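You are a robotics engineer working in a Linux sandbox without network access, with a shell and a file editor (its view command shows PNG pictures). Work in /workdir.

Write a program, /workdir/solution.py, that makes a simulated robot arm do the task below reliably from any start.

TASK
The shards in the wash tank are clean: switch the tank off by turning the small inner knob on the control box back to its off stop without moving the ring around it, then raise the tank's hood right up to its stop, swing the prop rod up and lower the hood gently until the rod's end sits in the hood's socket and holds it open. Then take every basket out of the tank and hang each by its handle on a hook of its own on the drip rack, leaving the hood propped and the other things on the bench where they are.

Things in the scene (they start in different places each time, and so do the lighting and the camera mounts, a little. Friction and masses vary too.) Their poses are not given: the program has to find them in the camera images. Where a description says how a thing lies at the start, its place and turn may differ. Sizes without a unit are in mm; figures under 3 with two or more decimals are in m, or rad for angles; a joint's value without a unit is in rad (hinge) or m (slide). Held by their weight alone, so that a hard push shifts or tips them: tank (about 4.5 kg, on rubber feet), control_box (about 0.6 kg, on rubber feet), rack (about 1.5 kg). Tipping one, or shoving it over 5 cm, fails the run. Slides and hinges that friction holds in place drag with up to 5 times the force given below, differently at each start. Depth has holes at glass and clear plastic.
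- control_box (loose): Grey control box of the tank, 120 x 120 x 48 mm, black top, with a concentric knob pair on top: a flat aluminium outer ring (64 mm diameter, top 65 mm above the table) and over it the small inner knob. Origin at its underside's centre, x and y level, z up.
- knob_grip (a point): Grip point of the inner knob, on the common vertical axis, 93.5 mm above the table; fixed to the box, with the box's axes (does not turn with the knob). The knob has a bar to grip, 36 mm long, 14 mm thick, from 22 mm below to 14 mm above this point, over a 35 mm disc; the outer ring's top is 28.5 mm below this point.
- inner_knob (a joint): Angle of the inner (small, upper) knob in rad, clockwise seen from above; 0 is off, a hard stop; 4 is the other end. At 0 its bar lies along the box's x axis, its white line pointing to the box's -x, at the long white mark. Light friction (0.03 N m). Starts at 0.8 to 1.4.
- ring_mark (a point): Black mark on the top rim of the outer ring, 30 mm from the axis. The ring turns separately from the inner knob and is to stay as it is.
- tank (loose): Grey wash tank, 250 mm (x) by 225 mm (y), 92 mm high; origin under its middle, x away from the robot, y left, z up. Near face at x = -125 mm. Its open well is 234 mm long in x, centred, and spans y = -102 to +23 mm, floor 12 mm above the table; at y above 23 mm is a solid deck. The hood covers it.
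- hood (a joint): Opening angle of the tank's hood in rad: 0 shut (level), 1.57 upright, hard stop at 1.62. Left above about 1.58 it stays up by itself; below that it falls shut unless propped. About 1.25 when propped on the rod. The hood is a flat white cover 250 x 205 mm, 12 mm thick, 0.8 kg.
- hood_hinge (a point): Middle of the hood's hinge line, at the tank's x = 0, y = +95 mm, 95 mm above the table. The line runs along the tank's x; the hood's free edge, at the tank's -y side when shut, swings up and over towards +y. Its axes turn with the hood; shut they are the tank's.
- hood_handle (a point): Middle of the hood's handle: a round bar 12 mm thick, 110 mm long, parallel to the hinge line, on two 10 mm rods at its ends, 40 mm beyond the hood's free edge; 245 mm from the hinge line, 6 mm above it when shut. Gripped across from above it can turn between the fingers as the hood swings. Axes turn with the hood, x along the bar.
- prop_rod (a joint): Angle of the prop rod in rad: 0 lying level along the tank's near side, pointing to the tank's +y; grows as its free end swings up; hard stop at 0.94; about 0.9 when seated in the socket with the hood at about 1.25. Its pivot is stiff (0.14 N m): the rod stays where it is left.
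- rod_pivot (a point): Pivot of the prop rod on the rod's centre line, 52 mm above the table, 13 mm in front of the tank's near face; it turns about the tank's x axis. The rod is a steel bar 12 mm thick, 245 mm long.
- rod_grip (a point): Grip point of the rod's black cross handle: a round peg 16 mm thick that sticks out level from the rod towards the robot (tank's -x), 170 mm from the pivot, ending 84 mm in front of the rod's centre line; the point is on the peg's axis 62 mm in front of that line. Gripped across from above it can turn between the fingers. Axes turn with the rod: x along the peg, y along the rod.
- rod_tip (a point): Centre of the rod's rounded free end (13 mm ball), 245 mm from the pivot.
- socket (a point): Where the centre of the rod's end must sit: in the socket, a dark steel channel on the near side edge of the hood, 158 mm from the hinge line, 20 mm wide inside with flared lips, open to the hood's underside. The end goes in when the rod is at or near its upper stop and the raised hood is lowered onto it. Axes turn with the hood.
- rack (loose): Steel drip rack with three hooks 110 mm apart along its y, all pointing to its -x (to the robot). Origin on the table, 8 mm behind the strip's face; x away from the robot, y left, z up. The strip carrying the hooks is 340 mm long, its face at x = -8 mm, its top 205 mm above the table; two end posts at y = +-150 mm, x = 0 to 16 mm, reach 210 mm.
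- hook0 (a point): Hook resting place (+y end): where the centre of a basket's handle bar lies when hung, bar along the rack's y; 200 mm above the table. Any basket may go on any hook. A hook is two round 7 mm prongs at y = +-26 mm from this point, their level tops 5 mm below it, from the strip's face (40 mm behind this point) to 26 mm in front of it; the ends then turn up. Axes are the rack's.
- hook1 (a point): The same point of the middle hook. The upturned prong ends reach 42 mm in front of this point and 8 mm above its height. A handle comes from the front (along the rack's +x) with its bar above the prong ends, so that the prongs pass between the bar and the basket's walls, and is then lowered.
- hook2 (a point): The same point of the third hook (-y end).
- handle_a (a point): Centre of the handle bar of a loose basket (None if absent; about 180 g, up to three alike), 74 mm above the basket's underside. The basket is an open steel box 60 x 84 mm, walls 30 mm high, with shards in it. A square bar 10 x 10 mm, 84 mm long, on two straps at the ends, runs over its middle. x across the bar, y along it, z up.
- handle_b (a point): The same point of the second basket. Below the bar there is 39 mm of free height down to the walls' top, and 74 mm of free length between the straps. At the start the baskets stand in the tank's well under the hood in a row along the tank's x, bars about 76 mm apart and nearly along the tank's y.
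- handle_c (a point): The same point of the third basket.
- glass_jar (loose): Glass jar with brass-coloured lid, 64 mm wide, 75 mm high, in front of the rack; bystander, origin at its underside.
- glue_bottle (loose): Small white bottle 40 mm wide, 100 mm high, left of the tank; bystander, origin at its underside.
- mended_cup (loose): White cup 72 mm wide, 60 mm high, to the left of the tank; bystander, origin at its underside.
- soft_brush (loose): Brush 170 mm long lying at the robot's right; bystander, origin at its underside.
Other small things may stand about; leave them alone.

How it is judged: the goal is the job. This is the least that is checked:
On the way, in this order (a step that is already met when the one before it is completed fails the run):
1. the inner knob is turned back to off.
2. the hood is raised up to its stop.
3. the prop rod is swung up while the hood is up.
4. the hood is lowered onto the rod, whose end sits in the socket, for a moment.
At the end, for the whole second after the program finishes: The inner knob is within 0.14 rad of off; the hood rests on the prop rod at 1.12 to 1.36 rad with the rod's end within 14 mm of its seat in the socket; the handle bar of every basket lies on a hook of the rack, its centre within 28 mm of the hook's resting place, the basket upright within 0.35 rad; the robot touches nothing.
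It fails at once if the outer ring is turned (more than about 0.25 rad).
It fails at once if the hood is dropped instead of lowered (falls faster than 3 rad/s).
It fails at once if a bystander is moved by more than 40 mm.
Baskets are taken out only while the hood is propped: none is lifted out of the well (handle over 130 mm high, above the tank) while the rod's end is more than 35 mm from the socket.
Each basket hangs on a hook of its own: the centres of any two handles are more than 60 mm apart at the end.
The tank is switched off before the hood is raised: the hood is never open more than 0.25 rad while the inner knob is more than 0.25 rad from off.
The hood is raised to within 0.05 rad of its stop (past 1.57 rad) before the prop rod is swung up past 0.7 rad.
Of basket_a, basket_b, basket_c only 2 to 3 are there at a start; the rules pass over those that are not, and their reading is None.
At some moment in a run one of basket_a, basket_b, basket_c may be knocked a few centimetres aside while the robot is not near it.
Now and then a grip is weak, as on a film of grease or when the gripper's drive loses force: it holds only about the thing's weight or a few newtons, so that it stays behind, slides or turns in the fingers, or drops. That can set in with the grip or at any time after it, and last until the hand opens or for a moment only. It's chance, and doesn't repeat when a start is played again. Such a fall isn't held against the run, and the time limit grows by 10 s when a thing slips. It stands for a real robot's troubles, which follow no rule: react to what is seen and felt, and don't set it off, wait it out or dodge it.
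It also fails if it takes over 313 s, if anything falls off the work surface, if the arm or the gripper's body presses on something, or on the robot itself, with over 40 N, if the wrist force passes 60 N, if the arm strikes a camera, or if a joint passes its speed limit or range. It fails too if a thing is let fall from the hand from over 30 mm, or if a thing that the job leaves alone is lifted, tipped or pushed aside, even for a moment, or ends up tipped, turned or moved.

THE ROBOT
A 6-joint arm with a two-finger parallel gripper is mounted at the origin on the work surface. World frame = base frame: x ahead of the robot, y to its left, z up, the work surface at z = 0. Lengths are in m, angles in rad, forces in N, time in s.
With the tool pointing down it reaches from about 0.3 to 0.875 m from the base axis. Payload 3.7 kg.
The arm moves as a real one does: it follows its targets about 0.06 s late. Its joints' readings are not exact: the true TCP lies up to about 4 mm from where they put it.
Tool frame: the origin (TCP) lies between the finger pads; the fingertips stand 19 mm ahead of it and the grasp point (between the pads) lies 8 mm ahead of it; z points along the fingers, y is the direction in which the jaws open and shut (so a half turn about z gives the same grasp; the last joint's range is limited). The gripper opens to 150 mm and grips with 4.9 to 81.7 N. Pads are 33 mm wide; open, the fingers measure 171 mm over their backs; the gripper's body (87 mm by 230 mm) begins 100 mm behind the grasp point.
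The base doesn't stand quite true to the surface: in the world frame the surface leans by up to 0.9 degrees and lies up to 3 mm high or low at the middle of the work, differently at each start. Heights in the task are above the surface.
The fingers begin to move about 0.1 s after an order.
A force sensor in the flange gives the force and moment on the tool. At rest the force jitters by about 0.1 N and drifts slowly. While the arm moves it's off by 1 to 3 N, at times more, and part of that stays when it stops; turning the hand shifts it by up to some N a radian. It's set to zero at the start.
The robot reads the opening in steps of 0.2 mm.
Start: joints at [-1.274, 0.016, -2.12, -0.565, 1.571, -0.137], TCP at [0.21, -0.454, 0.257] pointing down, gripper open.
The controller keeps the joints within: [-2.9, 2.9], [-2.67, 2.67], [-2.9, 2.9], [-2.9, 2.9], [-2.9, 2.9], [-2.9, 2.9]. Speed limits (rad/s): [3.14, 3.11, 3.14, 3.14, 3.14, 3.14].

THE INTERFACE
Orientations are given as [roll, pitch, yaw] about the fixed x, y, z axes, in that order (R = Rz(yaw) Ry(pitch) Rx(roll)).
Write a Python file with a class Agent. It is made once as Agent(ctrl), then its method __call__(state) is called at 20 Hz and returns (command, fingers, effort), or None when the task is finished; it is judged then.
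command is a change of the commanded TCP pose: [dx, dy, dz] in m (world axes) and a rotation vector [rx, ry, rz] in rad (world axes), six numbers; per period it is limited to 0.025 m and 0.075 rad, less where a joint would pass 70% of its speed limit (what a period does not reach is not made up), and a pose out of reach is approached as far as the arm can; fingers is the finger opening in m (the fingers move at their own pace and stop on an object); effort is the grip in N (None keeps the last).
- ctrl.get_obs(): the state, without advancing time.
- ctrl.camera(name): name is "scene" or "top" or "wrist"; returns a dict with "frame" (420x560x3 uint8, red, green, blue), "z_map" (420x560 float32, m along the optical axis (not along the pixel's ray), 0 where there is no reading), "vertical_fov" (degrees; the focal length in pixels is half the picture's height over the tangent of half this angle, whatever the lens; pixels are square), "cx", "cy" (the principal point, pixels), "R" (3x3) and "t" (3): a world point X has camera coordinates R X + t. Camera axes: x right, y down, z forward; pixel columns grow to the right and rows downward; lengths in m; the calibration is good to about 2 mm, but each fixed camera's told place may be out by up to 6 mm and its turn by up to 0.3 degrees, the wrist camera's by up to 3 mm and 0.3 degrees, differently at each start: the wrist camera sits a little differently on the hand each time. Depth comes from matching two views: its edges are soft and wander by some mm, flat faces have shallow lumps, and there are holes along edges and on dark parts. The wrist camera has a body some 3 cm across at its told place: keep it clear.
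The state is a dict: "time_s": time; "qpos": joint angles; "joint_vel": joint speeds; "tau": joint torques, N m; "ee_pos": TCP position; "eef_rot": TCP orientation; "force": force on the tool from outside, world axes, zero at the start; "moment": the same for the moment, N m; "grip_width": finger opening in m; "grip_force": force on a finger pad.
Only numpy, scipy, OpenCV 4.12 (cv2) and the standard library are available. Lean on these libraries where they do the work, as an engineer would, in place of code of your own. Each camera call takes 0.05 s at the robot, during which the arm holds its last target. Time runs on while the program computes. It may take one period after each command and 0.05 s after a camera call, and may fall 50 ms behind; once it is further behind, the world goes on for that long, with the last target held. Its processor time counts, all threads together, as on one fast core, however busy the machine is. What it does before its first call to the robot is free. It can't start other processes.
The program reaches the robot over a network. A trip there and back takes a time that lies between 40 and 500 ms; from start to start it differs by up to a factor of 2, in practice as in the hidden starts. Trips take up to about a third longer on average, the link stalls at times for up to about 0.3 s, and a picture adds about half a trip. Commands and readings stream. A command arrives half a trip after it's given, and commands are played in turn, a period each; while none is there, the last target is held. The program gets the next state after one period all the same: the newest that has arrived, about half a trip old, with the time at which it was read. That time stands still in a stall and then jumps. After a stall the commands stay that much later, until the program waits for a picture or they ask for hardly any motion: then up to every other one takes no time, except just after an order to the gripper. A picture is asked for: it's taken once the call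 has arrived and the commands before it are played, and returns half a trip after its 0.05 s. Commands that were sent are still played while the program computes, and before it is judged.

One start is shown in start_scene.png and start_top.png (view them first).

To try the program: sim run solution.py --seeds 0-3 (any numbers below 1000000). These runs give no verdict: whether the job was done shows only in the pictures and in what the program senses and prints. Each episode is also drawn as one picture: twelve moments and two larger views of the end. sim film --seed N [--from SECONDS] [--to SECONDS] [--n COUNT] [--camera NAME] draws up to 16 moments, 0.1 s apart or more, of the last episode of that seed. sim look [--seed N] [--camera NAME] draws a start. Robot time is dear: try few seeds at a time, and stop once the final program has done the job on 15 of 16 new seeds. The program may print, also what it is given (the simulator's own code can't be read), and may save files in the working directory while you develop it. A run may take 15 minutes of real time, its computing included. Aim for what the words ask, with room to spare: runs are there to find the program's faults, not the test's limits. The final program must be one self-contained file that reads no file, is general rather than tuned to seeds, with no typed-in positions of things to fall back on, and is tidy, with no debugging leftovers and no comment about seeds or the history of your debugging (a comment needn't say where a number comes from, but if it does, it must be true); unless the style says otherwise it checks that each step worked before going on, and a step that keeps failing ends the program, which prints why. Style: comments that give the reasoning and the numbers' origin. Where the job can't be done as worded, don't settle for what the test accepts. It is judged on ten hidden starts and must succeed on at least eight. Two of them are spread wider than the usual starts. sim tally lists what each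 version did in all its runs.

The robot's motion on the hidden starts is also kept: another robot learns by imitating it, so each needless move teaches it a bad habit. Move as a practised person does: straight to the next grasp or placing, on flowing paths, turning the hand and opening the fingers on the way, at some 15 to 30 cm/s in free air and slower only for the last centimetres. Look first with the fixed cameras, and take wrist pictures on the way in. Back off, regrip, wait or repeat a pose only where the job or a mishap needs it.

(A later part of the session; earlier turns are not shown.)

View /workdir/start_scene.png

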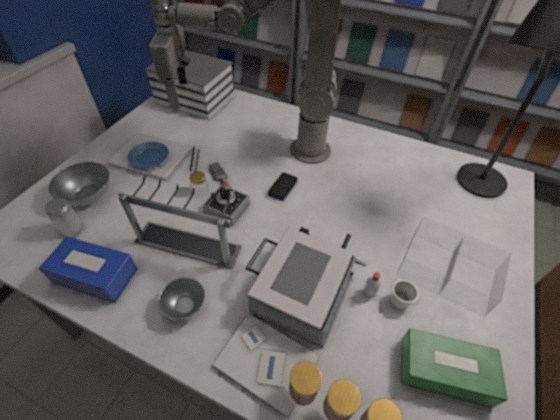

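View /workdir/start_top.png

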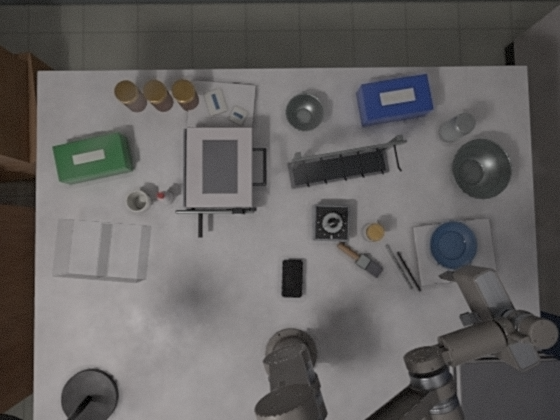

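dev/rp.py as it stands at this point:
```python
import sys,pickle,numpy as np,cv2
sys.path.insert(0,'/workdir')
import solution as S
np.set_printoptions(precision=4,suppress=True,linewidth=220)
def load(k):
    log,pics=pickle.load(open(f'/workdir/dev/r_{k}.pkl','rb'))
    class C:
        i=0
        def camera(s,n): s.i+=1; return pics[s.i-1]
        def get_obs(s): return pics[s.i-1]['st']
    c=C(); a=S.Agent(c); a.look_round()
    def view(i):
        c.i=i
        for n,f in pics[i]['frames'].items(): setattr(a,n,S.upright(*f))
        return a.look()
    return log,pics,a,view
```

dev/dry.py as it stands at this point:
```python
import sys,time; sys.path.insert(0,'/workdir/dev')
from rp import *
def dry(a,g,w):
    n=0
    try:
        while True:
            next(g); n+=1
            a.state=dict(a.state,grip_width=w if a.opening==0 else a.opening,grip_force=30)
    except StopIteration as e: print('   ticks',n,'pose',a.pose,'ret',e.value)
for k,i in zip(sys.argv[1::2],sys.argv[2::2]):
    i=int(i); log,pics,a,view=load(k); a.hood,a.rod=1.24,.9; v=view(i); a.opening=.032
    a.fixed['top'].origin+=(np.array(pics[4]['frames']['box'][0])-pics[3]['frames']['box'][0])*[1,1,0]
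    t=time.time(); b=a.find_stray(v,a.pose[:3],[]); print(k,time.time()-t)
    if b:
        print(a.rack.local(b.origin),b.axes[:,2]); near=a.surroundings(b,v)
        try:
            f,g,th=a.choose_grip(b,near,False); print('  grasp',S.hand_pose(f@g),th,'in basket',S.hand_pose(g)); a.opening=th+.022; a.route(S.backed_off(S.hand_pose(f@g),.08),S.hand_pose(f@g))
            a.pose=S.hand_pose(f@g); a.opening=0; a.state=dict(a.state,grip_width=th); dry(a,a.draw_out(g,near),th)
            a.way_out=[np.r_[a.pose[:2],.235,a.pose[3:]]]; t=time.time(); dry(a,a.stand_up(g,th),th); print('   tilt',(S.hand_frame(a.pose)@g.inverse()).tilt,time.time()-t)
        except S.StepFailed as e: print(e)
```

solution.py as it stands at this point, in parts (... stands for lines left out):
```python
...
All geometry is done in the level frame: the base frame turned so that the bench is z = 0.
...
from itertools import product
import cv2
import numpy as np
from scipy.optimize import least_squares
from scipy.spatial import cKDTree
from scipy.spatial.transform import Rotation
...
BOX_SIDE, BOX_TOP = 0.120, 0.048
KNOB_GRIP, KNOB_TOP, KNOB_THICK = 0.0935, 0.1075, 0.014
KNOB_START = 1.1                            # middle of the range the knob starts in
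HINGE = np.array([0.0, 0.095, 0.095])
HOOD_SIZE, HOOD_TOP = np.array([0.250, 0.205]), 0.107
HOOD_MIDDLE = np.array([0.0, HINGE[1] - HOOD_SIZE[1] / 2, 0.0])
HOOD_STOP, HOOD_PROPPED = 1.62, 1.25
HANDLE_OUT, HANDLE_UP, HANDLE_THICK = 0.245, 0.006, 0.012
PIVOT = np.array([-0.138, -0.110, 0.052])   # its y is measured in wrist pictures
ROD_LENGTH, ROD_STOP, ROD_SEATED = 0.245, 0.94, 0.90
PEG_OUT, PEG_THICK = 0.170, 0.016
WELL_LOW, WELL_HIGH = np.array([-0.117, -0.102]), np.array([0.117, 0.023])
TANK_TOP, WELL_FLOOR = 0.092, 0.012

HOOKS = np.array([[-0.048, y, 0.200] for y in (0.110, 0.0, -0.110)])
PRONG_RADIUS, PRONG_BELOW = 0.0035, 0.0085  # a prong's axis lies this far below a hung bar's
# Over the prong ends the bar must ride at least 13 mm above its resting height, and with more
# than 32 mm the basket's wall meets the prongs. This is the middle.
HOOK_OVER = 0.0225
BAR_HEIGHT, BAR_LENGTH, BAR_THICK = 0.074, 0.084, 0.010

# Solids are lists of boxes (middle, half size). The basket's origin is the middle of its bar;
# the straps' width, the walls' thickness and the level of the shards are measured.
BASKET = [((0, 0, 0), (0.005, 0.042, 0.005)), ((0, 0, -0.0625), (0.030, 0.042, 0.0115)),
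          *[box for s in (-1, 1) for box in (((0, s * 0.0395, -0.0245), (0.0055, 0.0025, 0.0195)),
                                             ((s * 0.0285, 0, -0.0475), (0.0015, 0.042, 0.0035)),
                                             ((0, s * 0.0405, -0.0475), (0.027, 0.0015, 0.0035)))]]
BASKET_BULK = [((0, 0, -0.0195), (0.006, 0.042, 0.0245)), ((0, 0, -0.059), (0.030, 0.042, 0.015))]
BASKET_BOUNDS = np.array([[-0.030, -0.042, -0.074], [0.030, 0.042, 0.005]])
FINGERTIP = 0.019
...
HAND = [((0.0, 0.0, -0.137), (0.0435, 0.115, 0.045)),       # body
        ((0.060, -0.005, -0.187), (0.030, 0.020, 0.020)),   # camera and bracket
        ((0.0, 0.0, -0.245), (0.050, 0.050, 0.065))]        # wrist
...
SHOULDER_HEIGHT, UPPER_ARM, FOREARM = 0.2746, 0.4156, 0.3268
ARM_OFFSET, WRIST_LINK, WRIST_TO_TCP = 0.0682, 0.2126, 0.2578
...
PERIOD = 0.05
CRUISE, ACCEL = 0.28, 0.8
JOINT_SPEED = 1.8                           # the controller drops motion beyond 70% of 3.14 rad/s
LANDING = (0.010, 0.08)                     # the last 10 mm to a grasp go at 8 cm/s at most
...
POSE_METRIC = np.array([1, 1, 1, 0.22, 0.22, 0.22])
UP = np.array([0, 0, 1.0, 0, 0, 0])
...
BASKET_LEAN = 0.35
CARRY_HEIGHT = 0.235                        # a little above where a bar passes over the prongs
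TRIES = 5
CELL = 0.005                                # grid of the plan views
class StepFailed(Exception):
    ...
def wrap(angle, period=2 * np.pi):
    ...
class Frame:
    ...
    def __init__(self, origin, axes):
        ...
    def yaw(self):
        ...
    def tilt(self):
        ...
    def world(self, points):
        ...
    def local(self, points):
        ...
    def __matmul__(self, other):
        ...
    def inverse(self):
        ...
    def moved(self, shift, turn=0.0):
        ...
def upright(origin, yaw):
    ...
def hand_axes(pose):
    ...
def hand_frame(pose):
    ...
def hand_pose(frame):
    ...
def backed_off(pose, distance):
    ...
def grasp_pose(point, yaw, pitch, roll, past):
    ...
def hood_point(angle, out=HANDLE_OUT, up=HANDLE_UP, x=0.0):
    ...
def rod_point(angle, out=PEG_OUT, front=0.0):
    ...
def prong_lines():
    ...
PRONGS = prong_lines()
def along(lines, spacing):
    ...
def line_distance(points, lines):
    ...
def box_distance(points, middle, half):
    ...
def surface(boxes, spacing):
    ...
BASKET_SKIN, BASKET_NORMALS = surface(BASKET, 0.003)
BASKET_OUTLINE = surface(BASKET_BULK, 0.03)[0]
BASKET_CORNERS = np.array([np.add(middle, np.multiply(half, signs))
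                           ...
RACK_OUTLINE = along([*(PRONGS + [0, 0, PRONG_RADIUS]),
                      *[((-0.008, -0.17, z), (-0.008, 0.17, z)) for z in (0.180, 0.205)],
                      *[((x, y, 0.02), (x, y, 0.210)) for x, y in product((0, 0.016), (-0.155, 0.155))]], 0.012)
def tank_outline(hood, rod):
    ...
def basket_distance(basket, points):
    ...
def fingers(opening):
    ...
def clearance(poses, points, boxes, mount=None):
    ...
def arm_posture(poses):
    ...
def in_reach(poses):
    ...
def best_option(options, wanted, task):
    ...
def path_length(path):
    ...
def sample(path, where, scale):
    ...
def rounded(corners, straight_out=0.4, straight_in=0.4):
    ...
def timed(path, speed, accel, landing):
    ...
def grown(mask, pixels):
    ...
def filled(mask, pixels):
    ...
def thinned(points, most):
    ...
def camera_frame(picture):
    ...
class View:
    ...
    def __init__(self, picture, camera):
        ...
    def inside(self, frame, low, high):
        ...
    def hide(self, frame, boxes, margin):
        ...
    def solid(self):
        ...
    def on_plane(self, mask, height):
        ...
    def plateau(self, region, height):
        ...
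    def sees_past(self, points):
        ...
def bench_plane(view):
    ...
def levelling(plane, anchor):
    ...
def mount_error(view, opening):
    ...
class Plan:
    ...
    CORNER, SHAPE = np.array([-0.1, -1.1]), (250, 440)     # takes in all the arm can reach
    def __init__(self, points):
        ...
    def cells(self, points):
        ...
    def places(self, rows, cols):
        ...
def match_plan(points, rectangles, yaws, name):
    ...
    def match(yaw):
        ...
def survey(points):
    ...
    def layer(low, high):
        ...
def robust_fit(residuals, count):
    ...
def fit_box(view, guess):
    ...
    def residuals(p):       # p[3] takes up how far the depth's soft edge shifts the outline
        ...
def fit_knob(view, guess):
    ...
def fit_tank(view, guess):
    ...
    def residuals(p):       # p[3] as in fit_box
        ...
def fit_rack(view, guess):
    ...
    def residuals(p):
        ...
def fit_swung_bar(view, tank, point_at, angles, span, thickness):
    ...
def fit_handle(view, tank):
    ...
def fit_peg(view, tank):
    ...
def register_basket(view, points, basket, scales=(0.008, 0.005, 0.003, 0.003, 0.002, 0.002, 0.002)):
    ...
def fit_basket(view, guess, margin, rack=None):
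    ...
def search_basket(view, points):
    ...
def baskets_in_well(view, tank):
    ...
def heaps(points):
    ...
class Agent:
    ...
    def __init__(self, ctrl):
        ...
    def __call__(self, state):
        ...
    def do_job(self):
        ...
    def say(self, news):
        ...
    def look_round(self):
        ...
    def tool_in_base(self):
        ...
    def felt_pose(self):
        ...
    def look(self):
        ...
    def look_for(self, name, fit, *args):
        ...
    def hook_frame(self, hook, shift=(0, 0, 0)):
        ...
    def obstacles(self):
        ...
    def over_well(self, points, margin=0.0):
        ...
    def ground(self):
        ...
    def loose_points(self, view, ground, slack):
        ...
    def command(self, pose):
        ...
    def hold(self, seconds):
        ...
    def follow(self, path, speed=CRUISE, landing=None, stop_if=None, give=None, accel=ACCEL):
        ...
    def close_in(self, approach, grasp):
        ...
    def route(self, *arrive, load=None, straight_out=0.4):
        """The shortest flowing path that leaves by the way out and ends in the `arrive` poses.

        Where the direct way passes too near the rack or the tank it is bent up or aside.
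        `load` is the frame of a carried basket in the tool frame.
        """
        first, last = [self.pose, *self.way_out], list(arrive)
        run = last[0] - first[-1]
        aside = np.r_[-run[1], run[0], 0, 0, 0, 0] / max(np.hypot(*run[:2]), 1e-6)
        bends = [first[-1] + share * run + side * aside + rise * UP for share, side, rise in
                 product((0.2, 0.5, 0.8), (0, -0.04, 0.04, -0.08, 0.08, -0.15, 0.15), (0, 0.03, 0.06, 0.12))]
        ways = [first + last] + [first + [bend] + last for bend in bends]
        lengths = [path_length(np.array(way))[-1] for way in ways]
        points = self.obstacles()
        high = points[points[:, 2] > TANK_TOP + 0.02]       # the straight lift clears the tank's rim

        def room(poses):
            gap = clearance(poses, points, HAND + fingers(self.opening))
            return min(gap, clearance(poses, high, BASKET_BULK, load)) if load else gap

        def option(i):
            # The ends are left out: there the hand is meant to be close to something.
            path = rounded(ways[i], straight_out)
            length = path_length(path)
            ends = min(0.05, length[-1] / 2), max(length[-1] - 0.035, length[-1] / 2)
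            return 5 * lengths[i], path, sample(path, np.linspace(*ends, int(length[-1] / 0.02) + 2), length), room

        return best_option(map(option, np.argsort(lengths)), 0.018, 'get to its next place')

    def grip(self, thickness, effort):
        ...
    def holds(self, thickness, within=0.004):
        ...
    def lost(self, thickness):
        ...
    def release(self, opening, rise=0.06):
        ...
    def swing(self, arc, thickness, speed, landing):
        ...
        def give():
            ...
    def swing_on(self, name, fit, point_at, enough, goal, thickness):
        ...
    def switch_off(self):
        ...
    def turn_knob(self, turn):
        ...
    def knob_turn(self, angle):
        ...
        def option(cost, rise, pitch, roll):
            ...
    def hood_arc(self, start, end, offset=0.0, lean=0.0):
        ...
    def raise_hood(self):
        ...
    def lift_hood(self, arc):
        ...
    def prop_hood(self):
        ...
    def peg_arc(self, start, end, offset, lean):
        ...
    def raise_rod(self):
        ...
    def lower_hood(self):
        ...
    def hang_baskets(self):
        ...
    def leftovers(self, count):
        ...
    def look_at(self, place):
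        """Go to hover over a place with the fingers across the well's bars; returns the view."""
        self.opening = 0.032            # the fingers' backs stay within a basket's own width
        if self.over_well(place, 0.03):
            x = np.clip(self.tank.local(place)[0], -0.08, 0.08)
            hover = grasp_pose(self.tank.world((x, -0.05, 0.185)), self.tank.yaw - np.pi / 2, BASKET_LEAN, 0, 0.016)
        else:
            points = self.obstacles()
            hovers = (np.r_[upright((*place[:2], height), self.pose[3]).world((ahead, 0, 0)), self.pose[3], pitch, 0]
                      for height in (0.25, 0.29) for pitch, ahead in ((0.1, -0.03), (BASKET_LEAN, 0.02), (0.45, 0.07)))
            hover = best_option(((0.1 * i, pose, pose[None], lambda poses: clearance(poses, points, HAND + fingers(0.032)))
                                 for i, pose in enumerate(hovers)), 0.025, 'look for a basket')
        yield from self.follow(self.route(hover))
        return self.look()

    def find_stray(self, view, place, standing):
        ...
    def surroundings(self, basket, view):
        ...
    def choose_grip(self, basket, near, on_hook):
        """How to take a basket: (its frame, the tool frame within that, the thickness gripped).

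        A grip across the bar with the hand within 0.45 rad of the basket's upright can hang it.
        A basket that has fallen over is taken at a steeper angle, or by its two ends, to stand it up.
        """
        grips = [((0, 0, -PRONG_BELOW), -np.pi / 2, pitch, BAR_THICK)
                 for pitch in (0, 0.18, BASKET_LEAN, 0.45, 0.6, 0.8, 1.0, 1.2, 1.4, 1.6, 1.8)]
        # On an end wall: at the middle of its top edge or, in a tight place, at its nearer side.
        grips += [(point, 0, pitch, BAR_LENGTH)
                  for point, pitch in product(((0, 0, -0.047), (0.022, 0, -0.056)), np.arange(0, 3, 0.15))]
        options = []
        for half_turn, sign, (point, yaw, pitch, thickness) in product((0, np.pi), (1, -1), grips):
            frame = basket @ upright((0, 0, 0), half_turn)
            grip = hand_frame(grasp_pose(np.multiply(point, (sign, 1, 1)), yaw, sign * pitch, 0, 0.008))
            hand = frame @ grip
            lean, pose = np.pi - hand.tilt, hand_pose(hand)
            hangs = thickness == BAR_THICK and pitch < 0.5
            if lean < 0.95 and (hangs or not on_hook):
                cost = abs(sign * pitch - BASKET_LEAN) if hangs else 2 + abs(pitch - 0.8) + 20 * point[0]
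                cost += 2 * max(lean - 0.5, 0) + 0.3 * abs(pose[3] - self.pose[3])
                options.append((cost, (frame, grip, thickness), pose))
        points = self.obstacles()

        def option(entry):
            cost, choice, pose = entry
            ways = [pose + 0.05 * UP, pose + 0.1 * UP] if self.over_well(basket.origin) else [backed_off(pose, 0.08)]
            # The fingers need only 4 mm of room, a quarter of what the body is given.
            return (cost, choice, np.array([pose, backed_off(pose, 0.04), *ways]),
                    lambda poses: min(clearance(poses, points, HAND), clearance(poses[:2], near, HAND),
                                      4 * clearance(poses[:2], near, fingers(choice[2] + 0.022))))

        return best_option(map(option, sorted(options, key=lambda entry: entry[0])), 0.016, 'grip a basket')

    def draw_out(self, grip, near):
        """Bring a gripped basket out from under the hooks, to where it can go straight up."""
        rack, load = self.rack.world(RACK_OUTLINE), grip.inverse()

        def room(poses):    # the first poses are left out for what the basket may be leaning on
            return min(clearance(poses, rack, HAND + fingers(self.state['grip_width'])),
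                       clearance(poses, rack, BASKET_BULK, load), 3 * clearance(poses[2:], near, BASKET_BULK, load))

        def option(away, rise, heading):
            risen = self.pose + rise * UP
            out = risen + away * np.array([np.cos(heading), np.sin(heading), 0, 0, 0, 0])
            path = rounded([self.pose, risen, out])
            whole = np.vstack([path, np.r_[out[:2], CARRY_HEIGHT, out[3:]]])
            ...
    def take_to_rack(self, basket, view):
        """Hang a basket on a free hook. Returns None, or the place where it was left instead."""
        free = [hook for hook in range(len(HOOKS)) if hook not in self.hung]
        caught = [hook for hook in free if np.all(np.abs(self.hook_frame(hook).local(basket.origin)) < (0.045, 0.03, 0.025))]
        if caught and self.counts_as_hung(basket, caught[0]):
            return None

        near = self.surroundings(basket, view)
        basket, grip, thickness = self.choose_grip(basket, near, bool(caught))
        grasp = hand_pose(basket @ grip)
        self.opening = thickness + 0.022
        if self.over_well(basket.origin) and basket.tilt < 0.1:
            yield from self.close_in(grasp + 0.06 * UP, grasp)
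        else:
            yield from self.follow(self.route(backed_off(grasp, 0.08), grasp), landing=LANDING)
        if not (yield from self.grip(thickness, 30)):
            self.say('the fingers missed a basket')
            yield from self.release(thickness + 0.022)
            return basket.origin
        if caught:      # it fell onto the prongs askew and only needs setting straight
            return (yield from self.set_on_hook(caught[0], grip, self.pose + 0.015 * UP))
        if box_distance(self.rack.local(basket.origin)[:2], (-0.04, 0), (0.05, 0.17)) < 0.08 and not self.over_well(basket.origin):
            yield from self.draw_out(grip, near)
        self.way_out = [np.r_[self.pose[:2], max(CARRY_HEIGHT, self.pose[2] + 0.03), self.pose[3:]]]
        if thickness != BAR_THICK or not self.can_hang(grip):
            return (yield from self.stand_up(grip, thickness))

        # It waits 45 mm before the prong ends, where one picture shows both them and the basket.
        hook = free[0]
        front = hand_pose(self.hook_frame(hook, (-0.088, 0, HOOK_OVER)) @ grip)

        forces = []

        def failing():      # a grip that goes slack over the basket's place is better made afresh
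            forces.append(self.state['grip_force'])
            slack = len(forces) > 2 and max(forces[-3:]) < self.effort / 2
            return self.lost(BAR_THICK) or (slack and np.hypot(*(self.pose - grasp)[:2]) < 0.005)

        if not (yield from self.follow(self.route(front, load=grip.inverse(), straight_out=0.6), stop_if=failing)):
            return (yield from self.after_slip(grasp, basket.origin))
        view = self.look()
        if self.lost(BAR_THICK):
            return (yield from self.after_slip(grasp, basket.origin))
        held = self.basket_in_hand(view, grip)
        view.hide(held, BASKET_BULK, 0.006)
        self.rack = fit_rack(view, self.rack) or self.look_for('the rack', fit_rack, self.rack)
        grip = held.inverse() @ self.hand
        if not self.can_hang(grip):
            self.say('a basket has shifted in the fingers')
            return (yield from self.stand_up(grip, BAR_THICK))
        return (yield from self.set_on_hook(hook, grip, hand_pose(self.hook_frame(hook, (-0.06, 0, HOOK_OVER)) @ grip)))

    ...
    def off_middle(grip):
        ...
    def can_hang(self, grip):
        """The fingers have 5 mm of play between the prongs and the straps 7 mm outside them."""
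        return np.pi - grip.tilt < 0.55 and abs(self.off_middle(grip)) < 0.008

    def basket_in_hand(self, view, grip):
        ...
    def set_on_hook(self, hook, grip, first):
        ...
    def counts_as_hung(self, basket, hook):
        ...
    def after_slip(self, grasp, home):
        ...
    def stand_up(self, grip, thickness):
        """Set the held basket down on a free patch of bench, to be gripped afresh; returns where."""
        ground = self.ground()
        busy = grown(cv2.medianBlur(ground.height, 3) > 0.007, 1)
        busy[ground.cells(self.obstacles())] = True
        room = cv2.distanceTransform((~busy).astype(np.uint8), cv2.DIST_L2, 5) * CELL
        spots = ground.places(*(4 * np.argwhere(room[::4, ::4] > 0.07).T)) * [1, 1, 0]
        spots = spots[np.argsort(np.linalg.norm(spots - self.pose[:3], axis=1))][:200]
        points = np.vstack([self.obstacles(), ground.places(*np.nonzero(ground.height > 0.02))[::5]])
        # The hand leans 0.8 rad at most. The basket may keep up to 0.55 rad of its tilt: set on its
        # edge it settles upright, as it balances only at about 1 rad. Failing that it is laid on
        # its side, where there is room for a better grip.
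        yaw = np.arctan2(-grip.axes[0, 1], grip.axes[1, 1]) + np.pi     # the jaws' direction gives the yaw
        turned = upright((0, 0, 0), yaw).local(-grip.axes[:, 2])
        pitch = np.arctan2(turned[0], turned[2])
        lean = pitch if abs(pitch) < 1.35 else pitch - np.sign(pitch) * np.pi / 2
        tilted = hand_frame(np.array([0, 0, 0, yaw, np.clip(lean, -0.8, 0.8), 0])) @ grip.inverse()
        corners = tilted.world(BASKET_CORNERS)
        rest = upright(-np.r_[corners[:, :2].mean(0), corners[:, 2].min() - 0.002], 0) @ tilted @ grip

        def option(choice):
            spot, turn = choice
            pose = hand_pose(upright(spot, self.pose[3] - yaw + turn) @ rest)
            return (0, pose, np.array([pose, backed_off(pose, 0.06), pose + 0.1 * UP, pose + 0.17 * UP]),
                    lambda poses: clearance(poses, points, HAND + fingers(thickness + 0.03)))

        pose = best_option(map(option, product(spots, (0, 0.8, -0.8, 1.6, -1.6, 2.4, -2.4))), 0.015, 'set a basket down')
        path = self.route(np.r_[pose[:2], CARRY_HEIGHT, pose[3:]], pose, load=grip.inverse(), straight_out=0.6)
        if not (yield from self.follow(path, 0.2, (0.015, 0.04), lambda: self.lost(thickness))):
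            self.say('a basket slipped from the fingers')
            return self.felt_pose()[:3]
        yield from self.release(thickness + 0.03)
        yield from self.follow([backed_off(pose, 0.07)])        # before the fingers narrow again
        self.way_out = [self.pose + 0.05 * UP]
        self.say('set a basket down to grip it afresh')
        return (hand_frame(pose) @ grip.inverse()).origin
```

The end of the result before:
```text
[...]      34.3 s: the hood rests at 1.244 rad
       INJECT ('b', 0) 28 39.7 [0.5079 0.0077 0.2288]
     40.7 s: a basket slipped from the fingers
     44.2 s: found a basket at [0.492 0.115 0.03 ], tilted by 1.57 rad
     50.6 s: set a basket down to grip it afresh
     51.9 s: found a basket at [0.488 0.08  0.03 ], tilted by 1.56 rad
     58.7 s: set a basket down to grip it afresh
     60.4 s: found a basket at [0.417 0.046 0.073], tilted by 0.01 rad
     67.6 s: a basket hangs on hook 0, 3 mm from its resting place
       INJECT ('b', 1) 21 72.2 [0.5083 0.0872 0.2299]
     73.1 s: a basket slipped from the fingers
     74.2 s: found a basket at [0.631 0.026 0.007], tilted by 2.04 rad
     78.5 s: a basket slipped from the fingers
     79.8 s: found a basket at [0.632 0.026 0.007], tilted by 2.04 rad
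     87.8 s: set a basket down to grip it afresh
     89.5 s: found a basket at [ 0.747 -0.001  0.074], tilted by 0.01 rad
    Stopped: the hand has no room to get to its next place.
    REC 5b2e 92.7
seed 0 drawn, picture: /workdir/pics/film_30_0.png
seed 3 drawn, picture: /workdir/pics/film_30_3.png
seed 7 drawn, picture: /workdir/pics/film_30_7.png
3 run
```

```bash
cd /workdir; sim film --seed 0 --from 42.5 --to 46 --n 12 --camera wrist; sim film --seed 0 --from 90 --to 98 --n 16 --camera scene;  python3 dev/show.py 7915 40 105
```

View /workdir/dev/b.png

View /workdir/dev/a.png

```text
picture: /workdir/pics/part_0_0.png
picture: /workdir/pics/part_1_0.png
```

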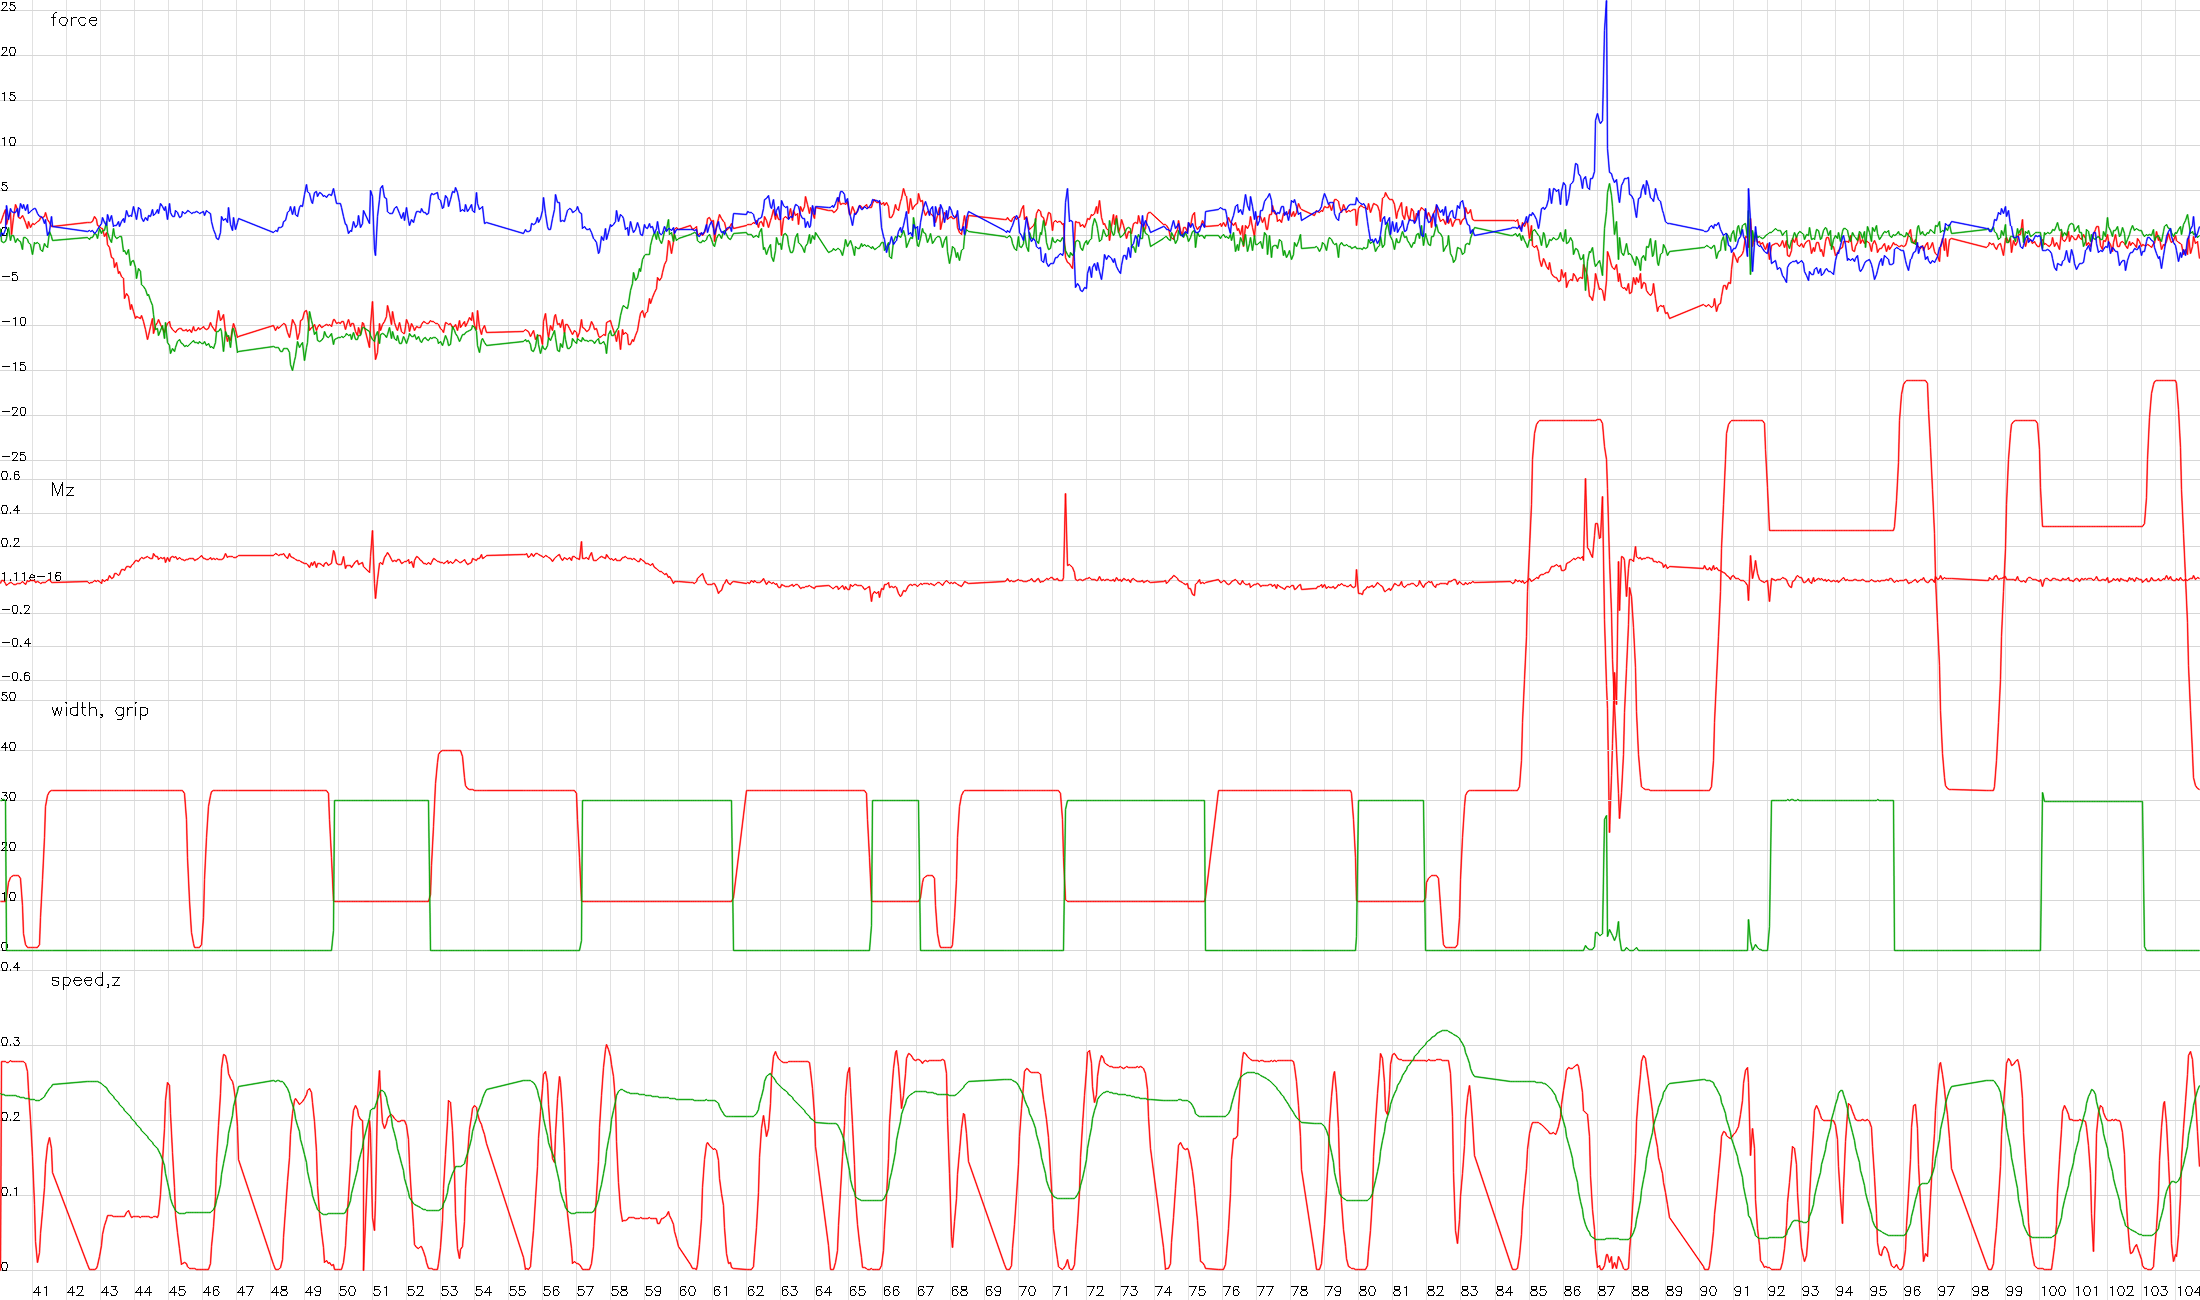

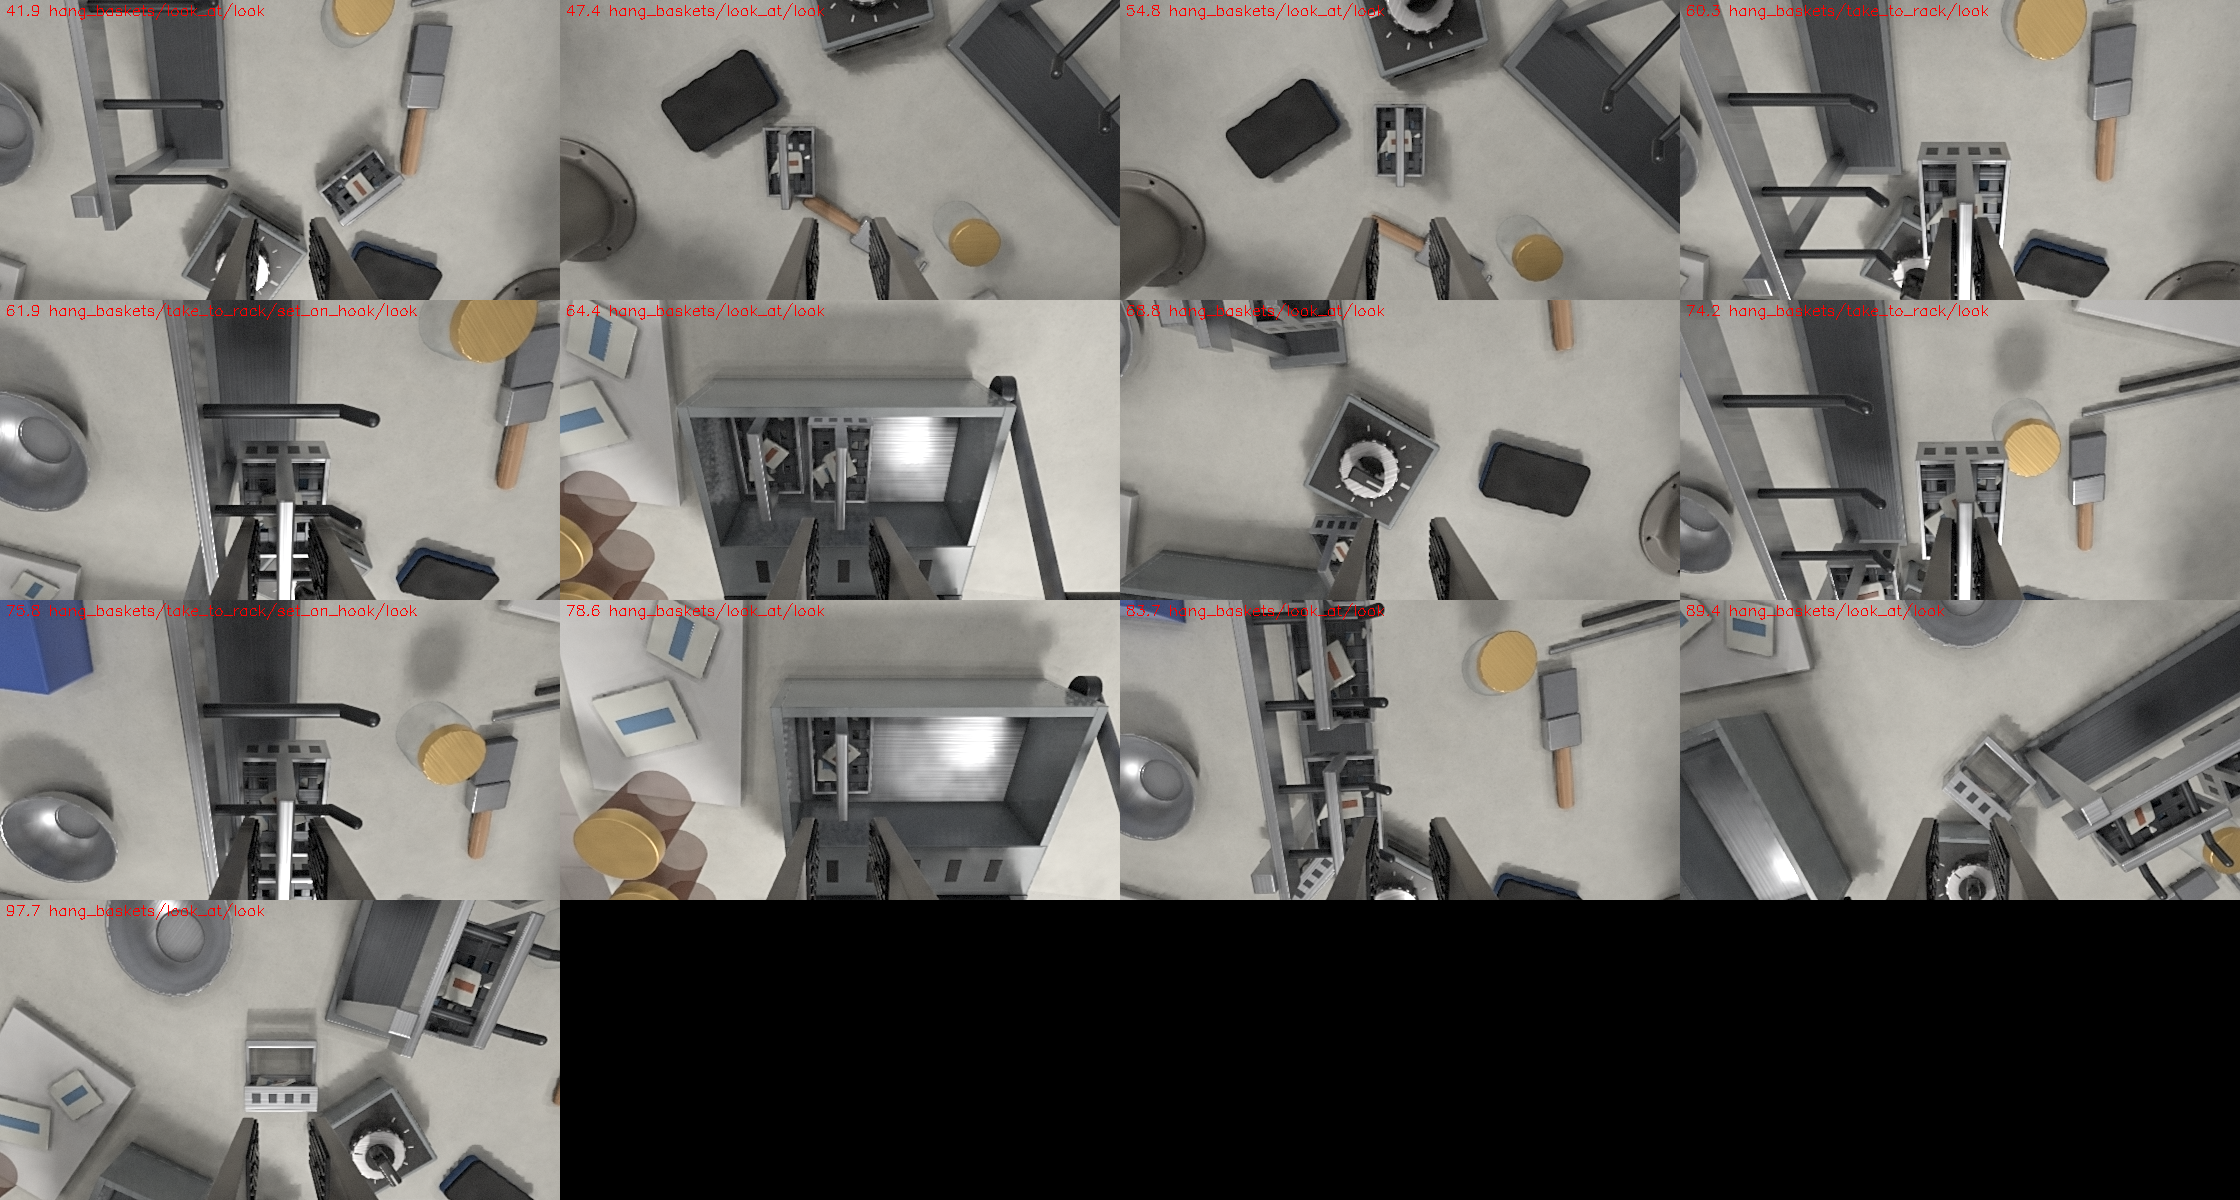

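```bash
cd /workdir; python3 - <<'E'
s=open('/workdir/solution.py').read()
def rep(a,b):
    global s
    assert s.count(a)==1,(s.count(a),a)
    s=s.replace(a,b)
def block(a,b,new):
    global s
    i=s.index(a); j=s.index(b,i); s=s[:i]+new+s[j:]
block("        bends = [first[-1] + share","        points = self.obstacles()\n        high",'''        bends = [[]] + [[first[-1] + share * run + side * aside + rise * UP] for share, side, rise in
                        product((0.2, 0.5, 0.8), (0, -0.04, 0.04, -0.08, 0.08, -0.13, 0.13, -0.2, 0.2), (0, 0.03, 0.07))]
        bends += [[first[-1] + rise * UP, last[0] + rise * UP] for rise in (0.05, 0.1, 0.16)]
        ways = [first + bend + last for bend in bends]
        # Climbing counts extra: going round keeps a load low.
        lengths = [path_length(way)[-1] + 0.3 * way[:, 2].max() for way in map(np.array, ways)]
''')
block("        grips = [((0, 0, -PRONG_BELOW)","        points = self.obstacles()\n\n        def option(entry)",'''        steep = np.arange(0.15, 3, 0.15)
        # (jaws' yaw in the basket, thickness, how far towards the hand, height, pitches, cost)
        holds = [(-np.pi / 2, BAR_THICK, 0, -PRONG_BELOW, (0, 0.18, BASKET_LEAN, 0.45), 0)]
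        if not on_hook:
            holds += [(-np.pi / 2, BAR_THICK, 0, -0.003, steep[3:12], 2),
                      (-np.pi / 2, BAR_THICK, 0.03, -0.003, steep[3:], 2.4),
                      (-np.pi / 2, BASKET_WIDTH, 0.032, -0.056, steep, 2.4),
                      (0, BAR_LENGTH, 0, -0.047, steep, 2),
                      (0, BAR_LENGTH, 0.022, -0.056, steep, 2.4)]
        options = []
        for half_turn, side, (yaw, thickness, towards, height, pitches, cost) in product((0, np.pi), (1, -1), holds):
            frame = basket @ upright((0, 0, 0), half_turn)
            point = upright((0, 0, height), yaw).world((side * towards, 0, 0))
            for pitch in pitches:
                grip = hand_frame(grasp_pose(point, yaw, side * pitch, 0, 0.008))
                lean = np.pi - (frame @ grip).tilt
                if lean < MOST_LEAN:
                    pose = hand_pose(frame @ grip)
                    awkward = abs(pitch - 0.8) if cost else abs(side * pitch - BASKET_LEAN)
                    awkward += 2 * max(lean - 0.5, 0) + 0.3 * abs(pose[3] - self.pose[3])
                    options.append((cost + awkward, (frame, grip, thickness), pose))
''')
rep("A basket that has fallen over is taken at a steeper angle, or by its two ends, to stand it up.","A basket that has fallen over is taken at a steeper angle or by its walls, to stand it up;\n        in a tight place the fingers take just its nearest edge.")
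rep("BAR_HEIGHT, BAR_LENGTH, BAR_THICK = 0.074, 0.084, 0.010","BAR_HEIGHT, BAR_LENGTH, BAR_THICK, BASKET_WIDTH = 0.074, 0.084, 0.010, 0.060")
rep("TRIES = 5\n","MOST_LEAN = 0.95                            # further over, the hand's body comes too near the bench\nTRIES = 5\n")
rep("""        def room(poses):    # the first poses are left out for what the basket may be leaning on
            return min(clearance(poses, rack, HAND + fingers(self.state['grip_width'])),
                       clearance(poses, rack, BASKET_BULK, load), 3 * clearance(poses[2:], near, BASKET_BULK, load))
""","""        def room(poses):    # rubbing along what it leans on is undesirable, but may be unavoidable
            return min(clearance(poses, rack, HAND + fingers(self.state['grip_width'])),
                       clearance(poses, rack, BASKET_BULK, load),
                       0.006 + clearance(poses[2:], near, BASKET_BULK, load))
""")
rep("""            yield from self.follow(self.route(backed_off(grasp, 0.08), grasp), landing=LANDING)
""","""            # A stray basket may have been half hidden, so it gets a second look, square on.
            yield from self.follow(self.route(backed_off(grasp, 0.085)))
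            seen = fit_basket(self.look(), basket, 0.012, self.rack)
            if not seen or np.linalg.norm(seen.world(BASKET_CORNERS) - basket.world(BASKET_CORNERS), axis=1).max() > 0.015:
                return basket.origin
            basket, grasp = seen, hand_pose(seen @ grip)
            yield from self.close_in(backed_off(grasp, 0.07), grasp)
""")
rep("""        if thickness != BAR_THICK or not self.can_hang(grip):
            return (yield from self.stand_up(grip, thickness))""","""        if thickness != BAR_THICK or not self.can_hang(grip):
            return (yield from self.stand_up(grip, thickness))""")
rep("""        return np.pi - grip.tilt < 0.55 and""","""        return np.pi - grip.tilt < 0.55 and""")
block("        spots = ground.places(*(4","        points = np.vstack([self.obstacles(), ground",'''        cells = tuple(4 * np.argwhere(room[::4, ::4] > 0.07).T)
        spots = ground.places(*cells) * [1, 1, 0]
        # Best is near, roomy, at an easy reach and in front of the rack.
        costs = (np.linalg.norm(spots - self.pose[:3], axis=1) + 3 * np.maximum(0.12 - room[cells], 0)
                 + 3 * np.maximum(np.abs(np.hypot(*spots[:, :2].T) - 0.52) - 0.1, 0)
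                 + np.maximum(self.rack.local(spots)[:, 0], 0))
        spots = spots[np.argsort(costs)[:150]]
''')
block("        # The hand leans 0.8 rad at most.","        corners = tilted.world",'''        # Where the hand cannot lean enough, the basket keeps up to 0.67 rad of its tilt: set on its
        # edge it settles upright, as it balances only at about 1 rad. Failing that it is laid on
        # its side, and the next grip stands it up.
        yaw = np.arctan2(grip.axes[0, 1], -grip.axes[1, 1])       # from the jaws' direction
        ahead, _, up = upright((0, 0, 0), yaw).local(-grip.axes[:, 2])
        pitch = np.arctan2(ahead, up)
        lean = pitch if abs(pitch) < MOST_LEAN + 0.67 else pitch - np.sign(pitch) * np.pi / 2
        tilted = hand_frame(np.array([0, 0, 0, yaw, np.clip(lean, -MOST_LEAN, MOST_LEAN), 0])) @ grip.inverse()
''')
open('/workdir/solution.py','w').write(s)
E
python3 - <<'E'
import sys; sys.path.insert(0,'/workdir/dev')
from rp import *
for k in ('aa9b','5b2e','7915'):
    log,pics,a,view=load(k); print(k,[(i,round(p['st']['time_s'],1)) for i,p in enumerate(pics) if 'look_at' in p['where']])
E
sed -i 's/a.route(S.backed_off(S.hand_pose(f@g),.08),S.hand_pose(f@g))/a.route(S.backed_off(S.hand_pose(f@g),.085))/' dev/dry.py
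```

```text
aa9b [(15, 37.4), (17, 42.2)]
5b2e [(16, 37.0), (17, 41.6), (20, 44.2), (21, 51.9), (22, 60.4), (25, 69.8), (26, 74.2), (27, 79.8), (28, 89.5)]
7915 [(15, 37.1), (16, 41.9), (17, 47.4), (18, 54.8), (21, 64.4), (22, 68.8), (25, 78.6), (26, 83.7), (27, 89.4), (28, 97.7), (29, 105.0), (30, 112.4), (31, 120.0)]
```

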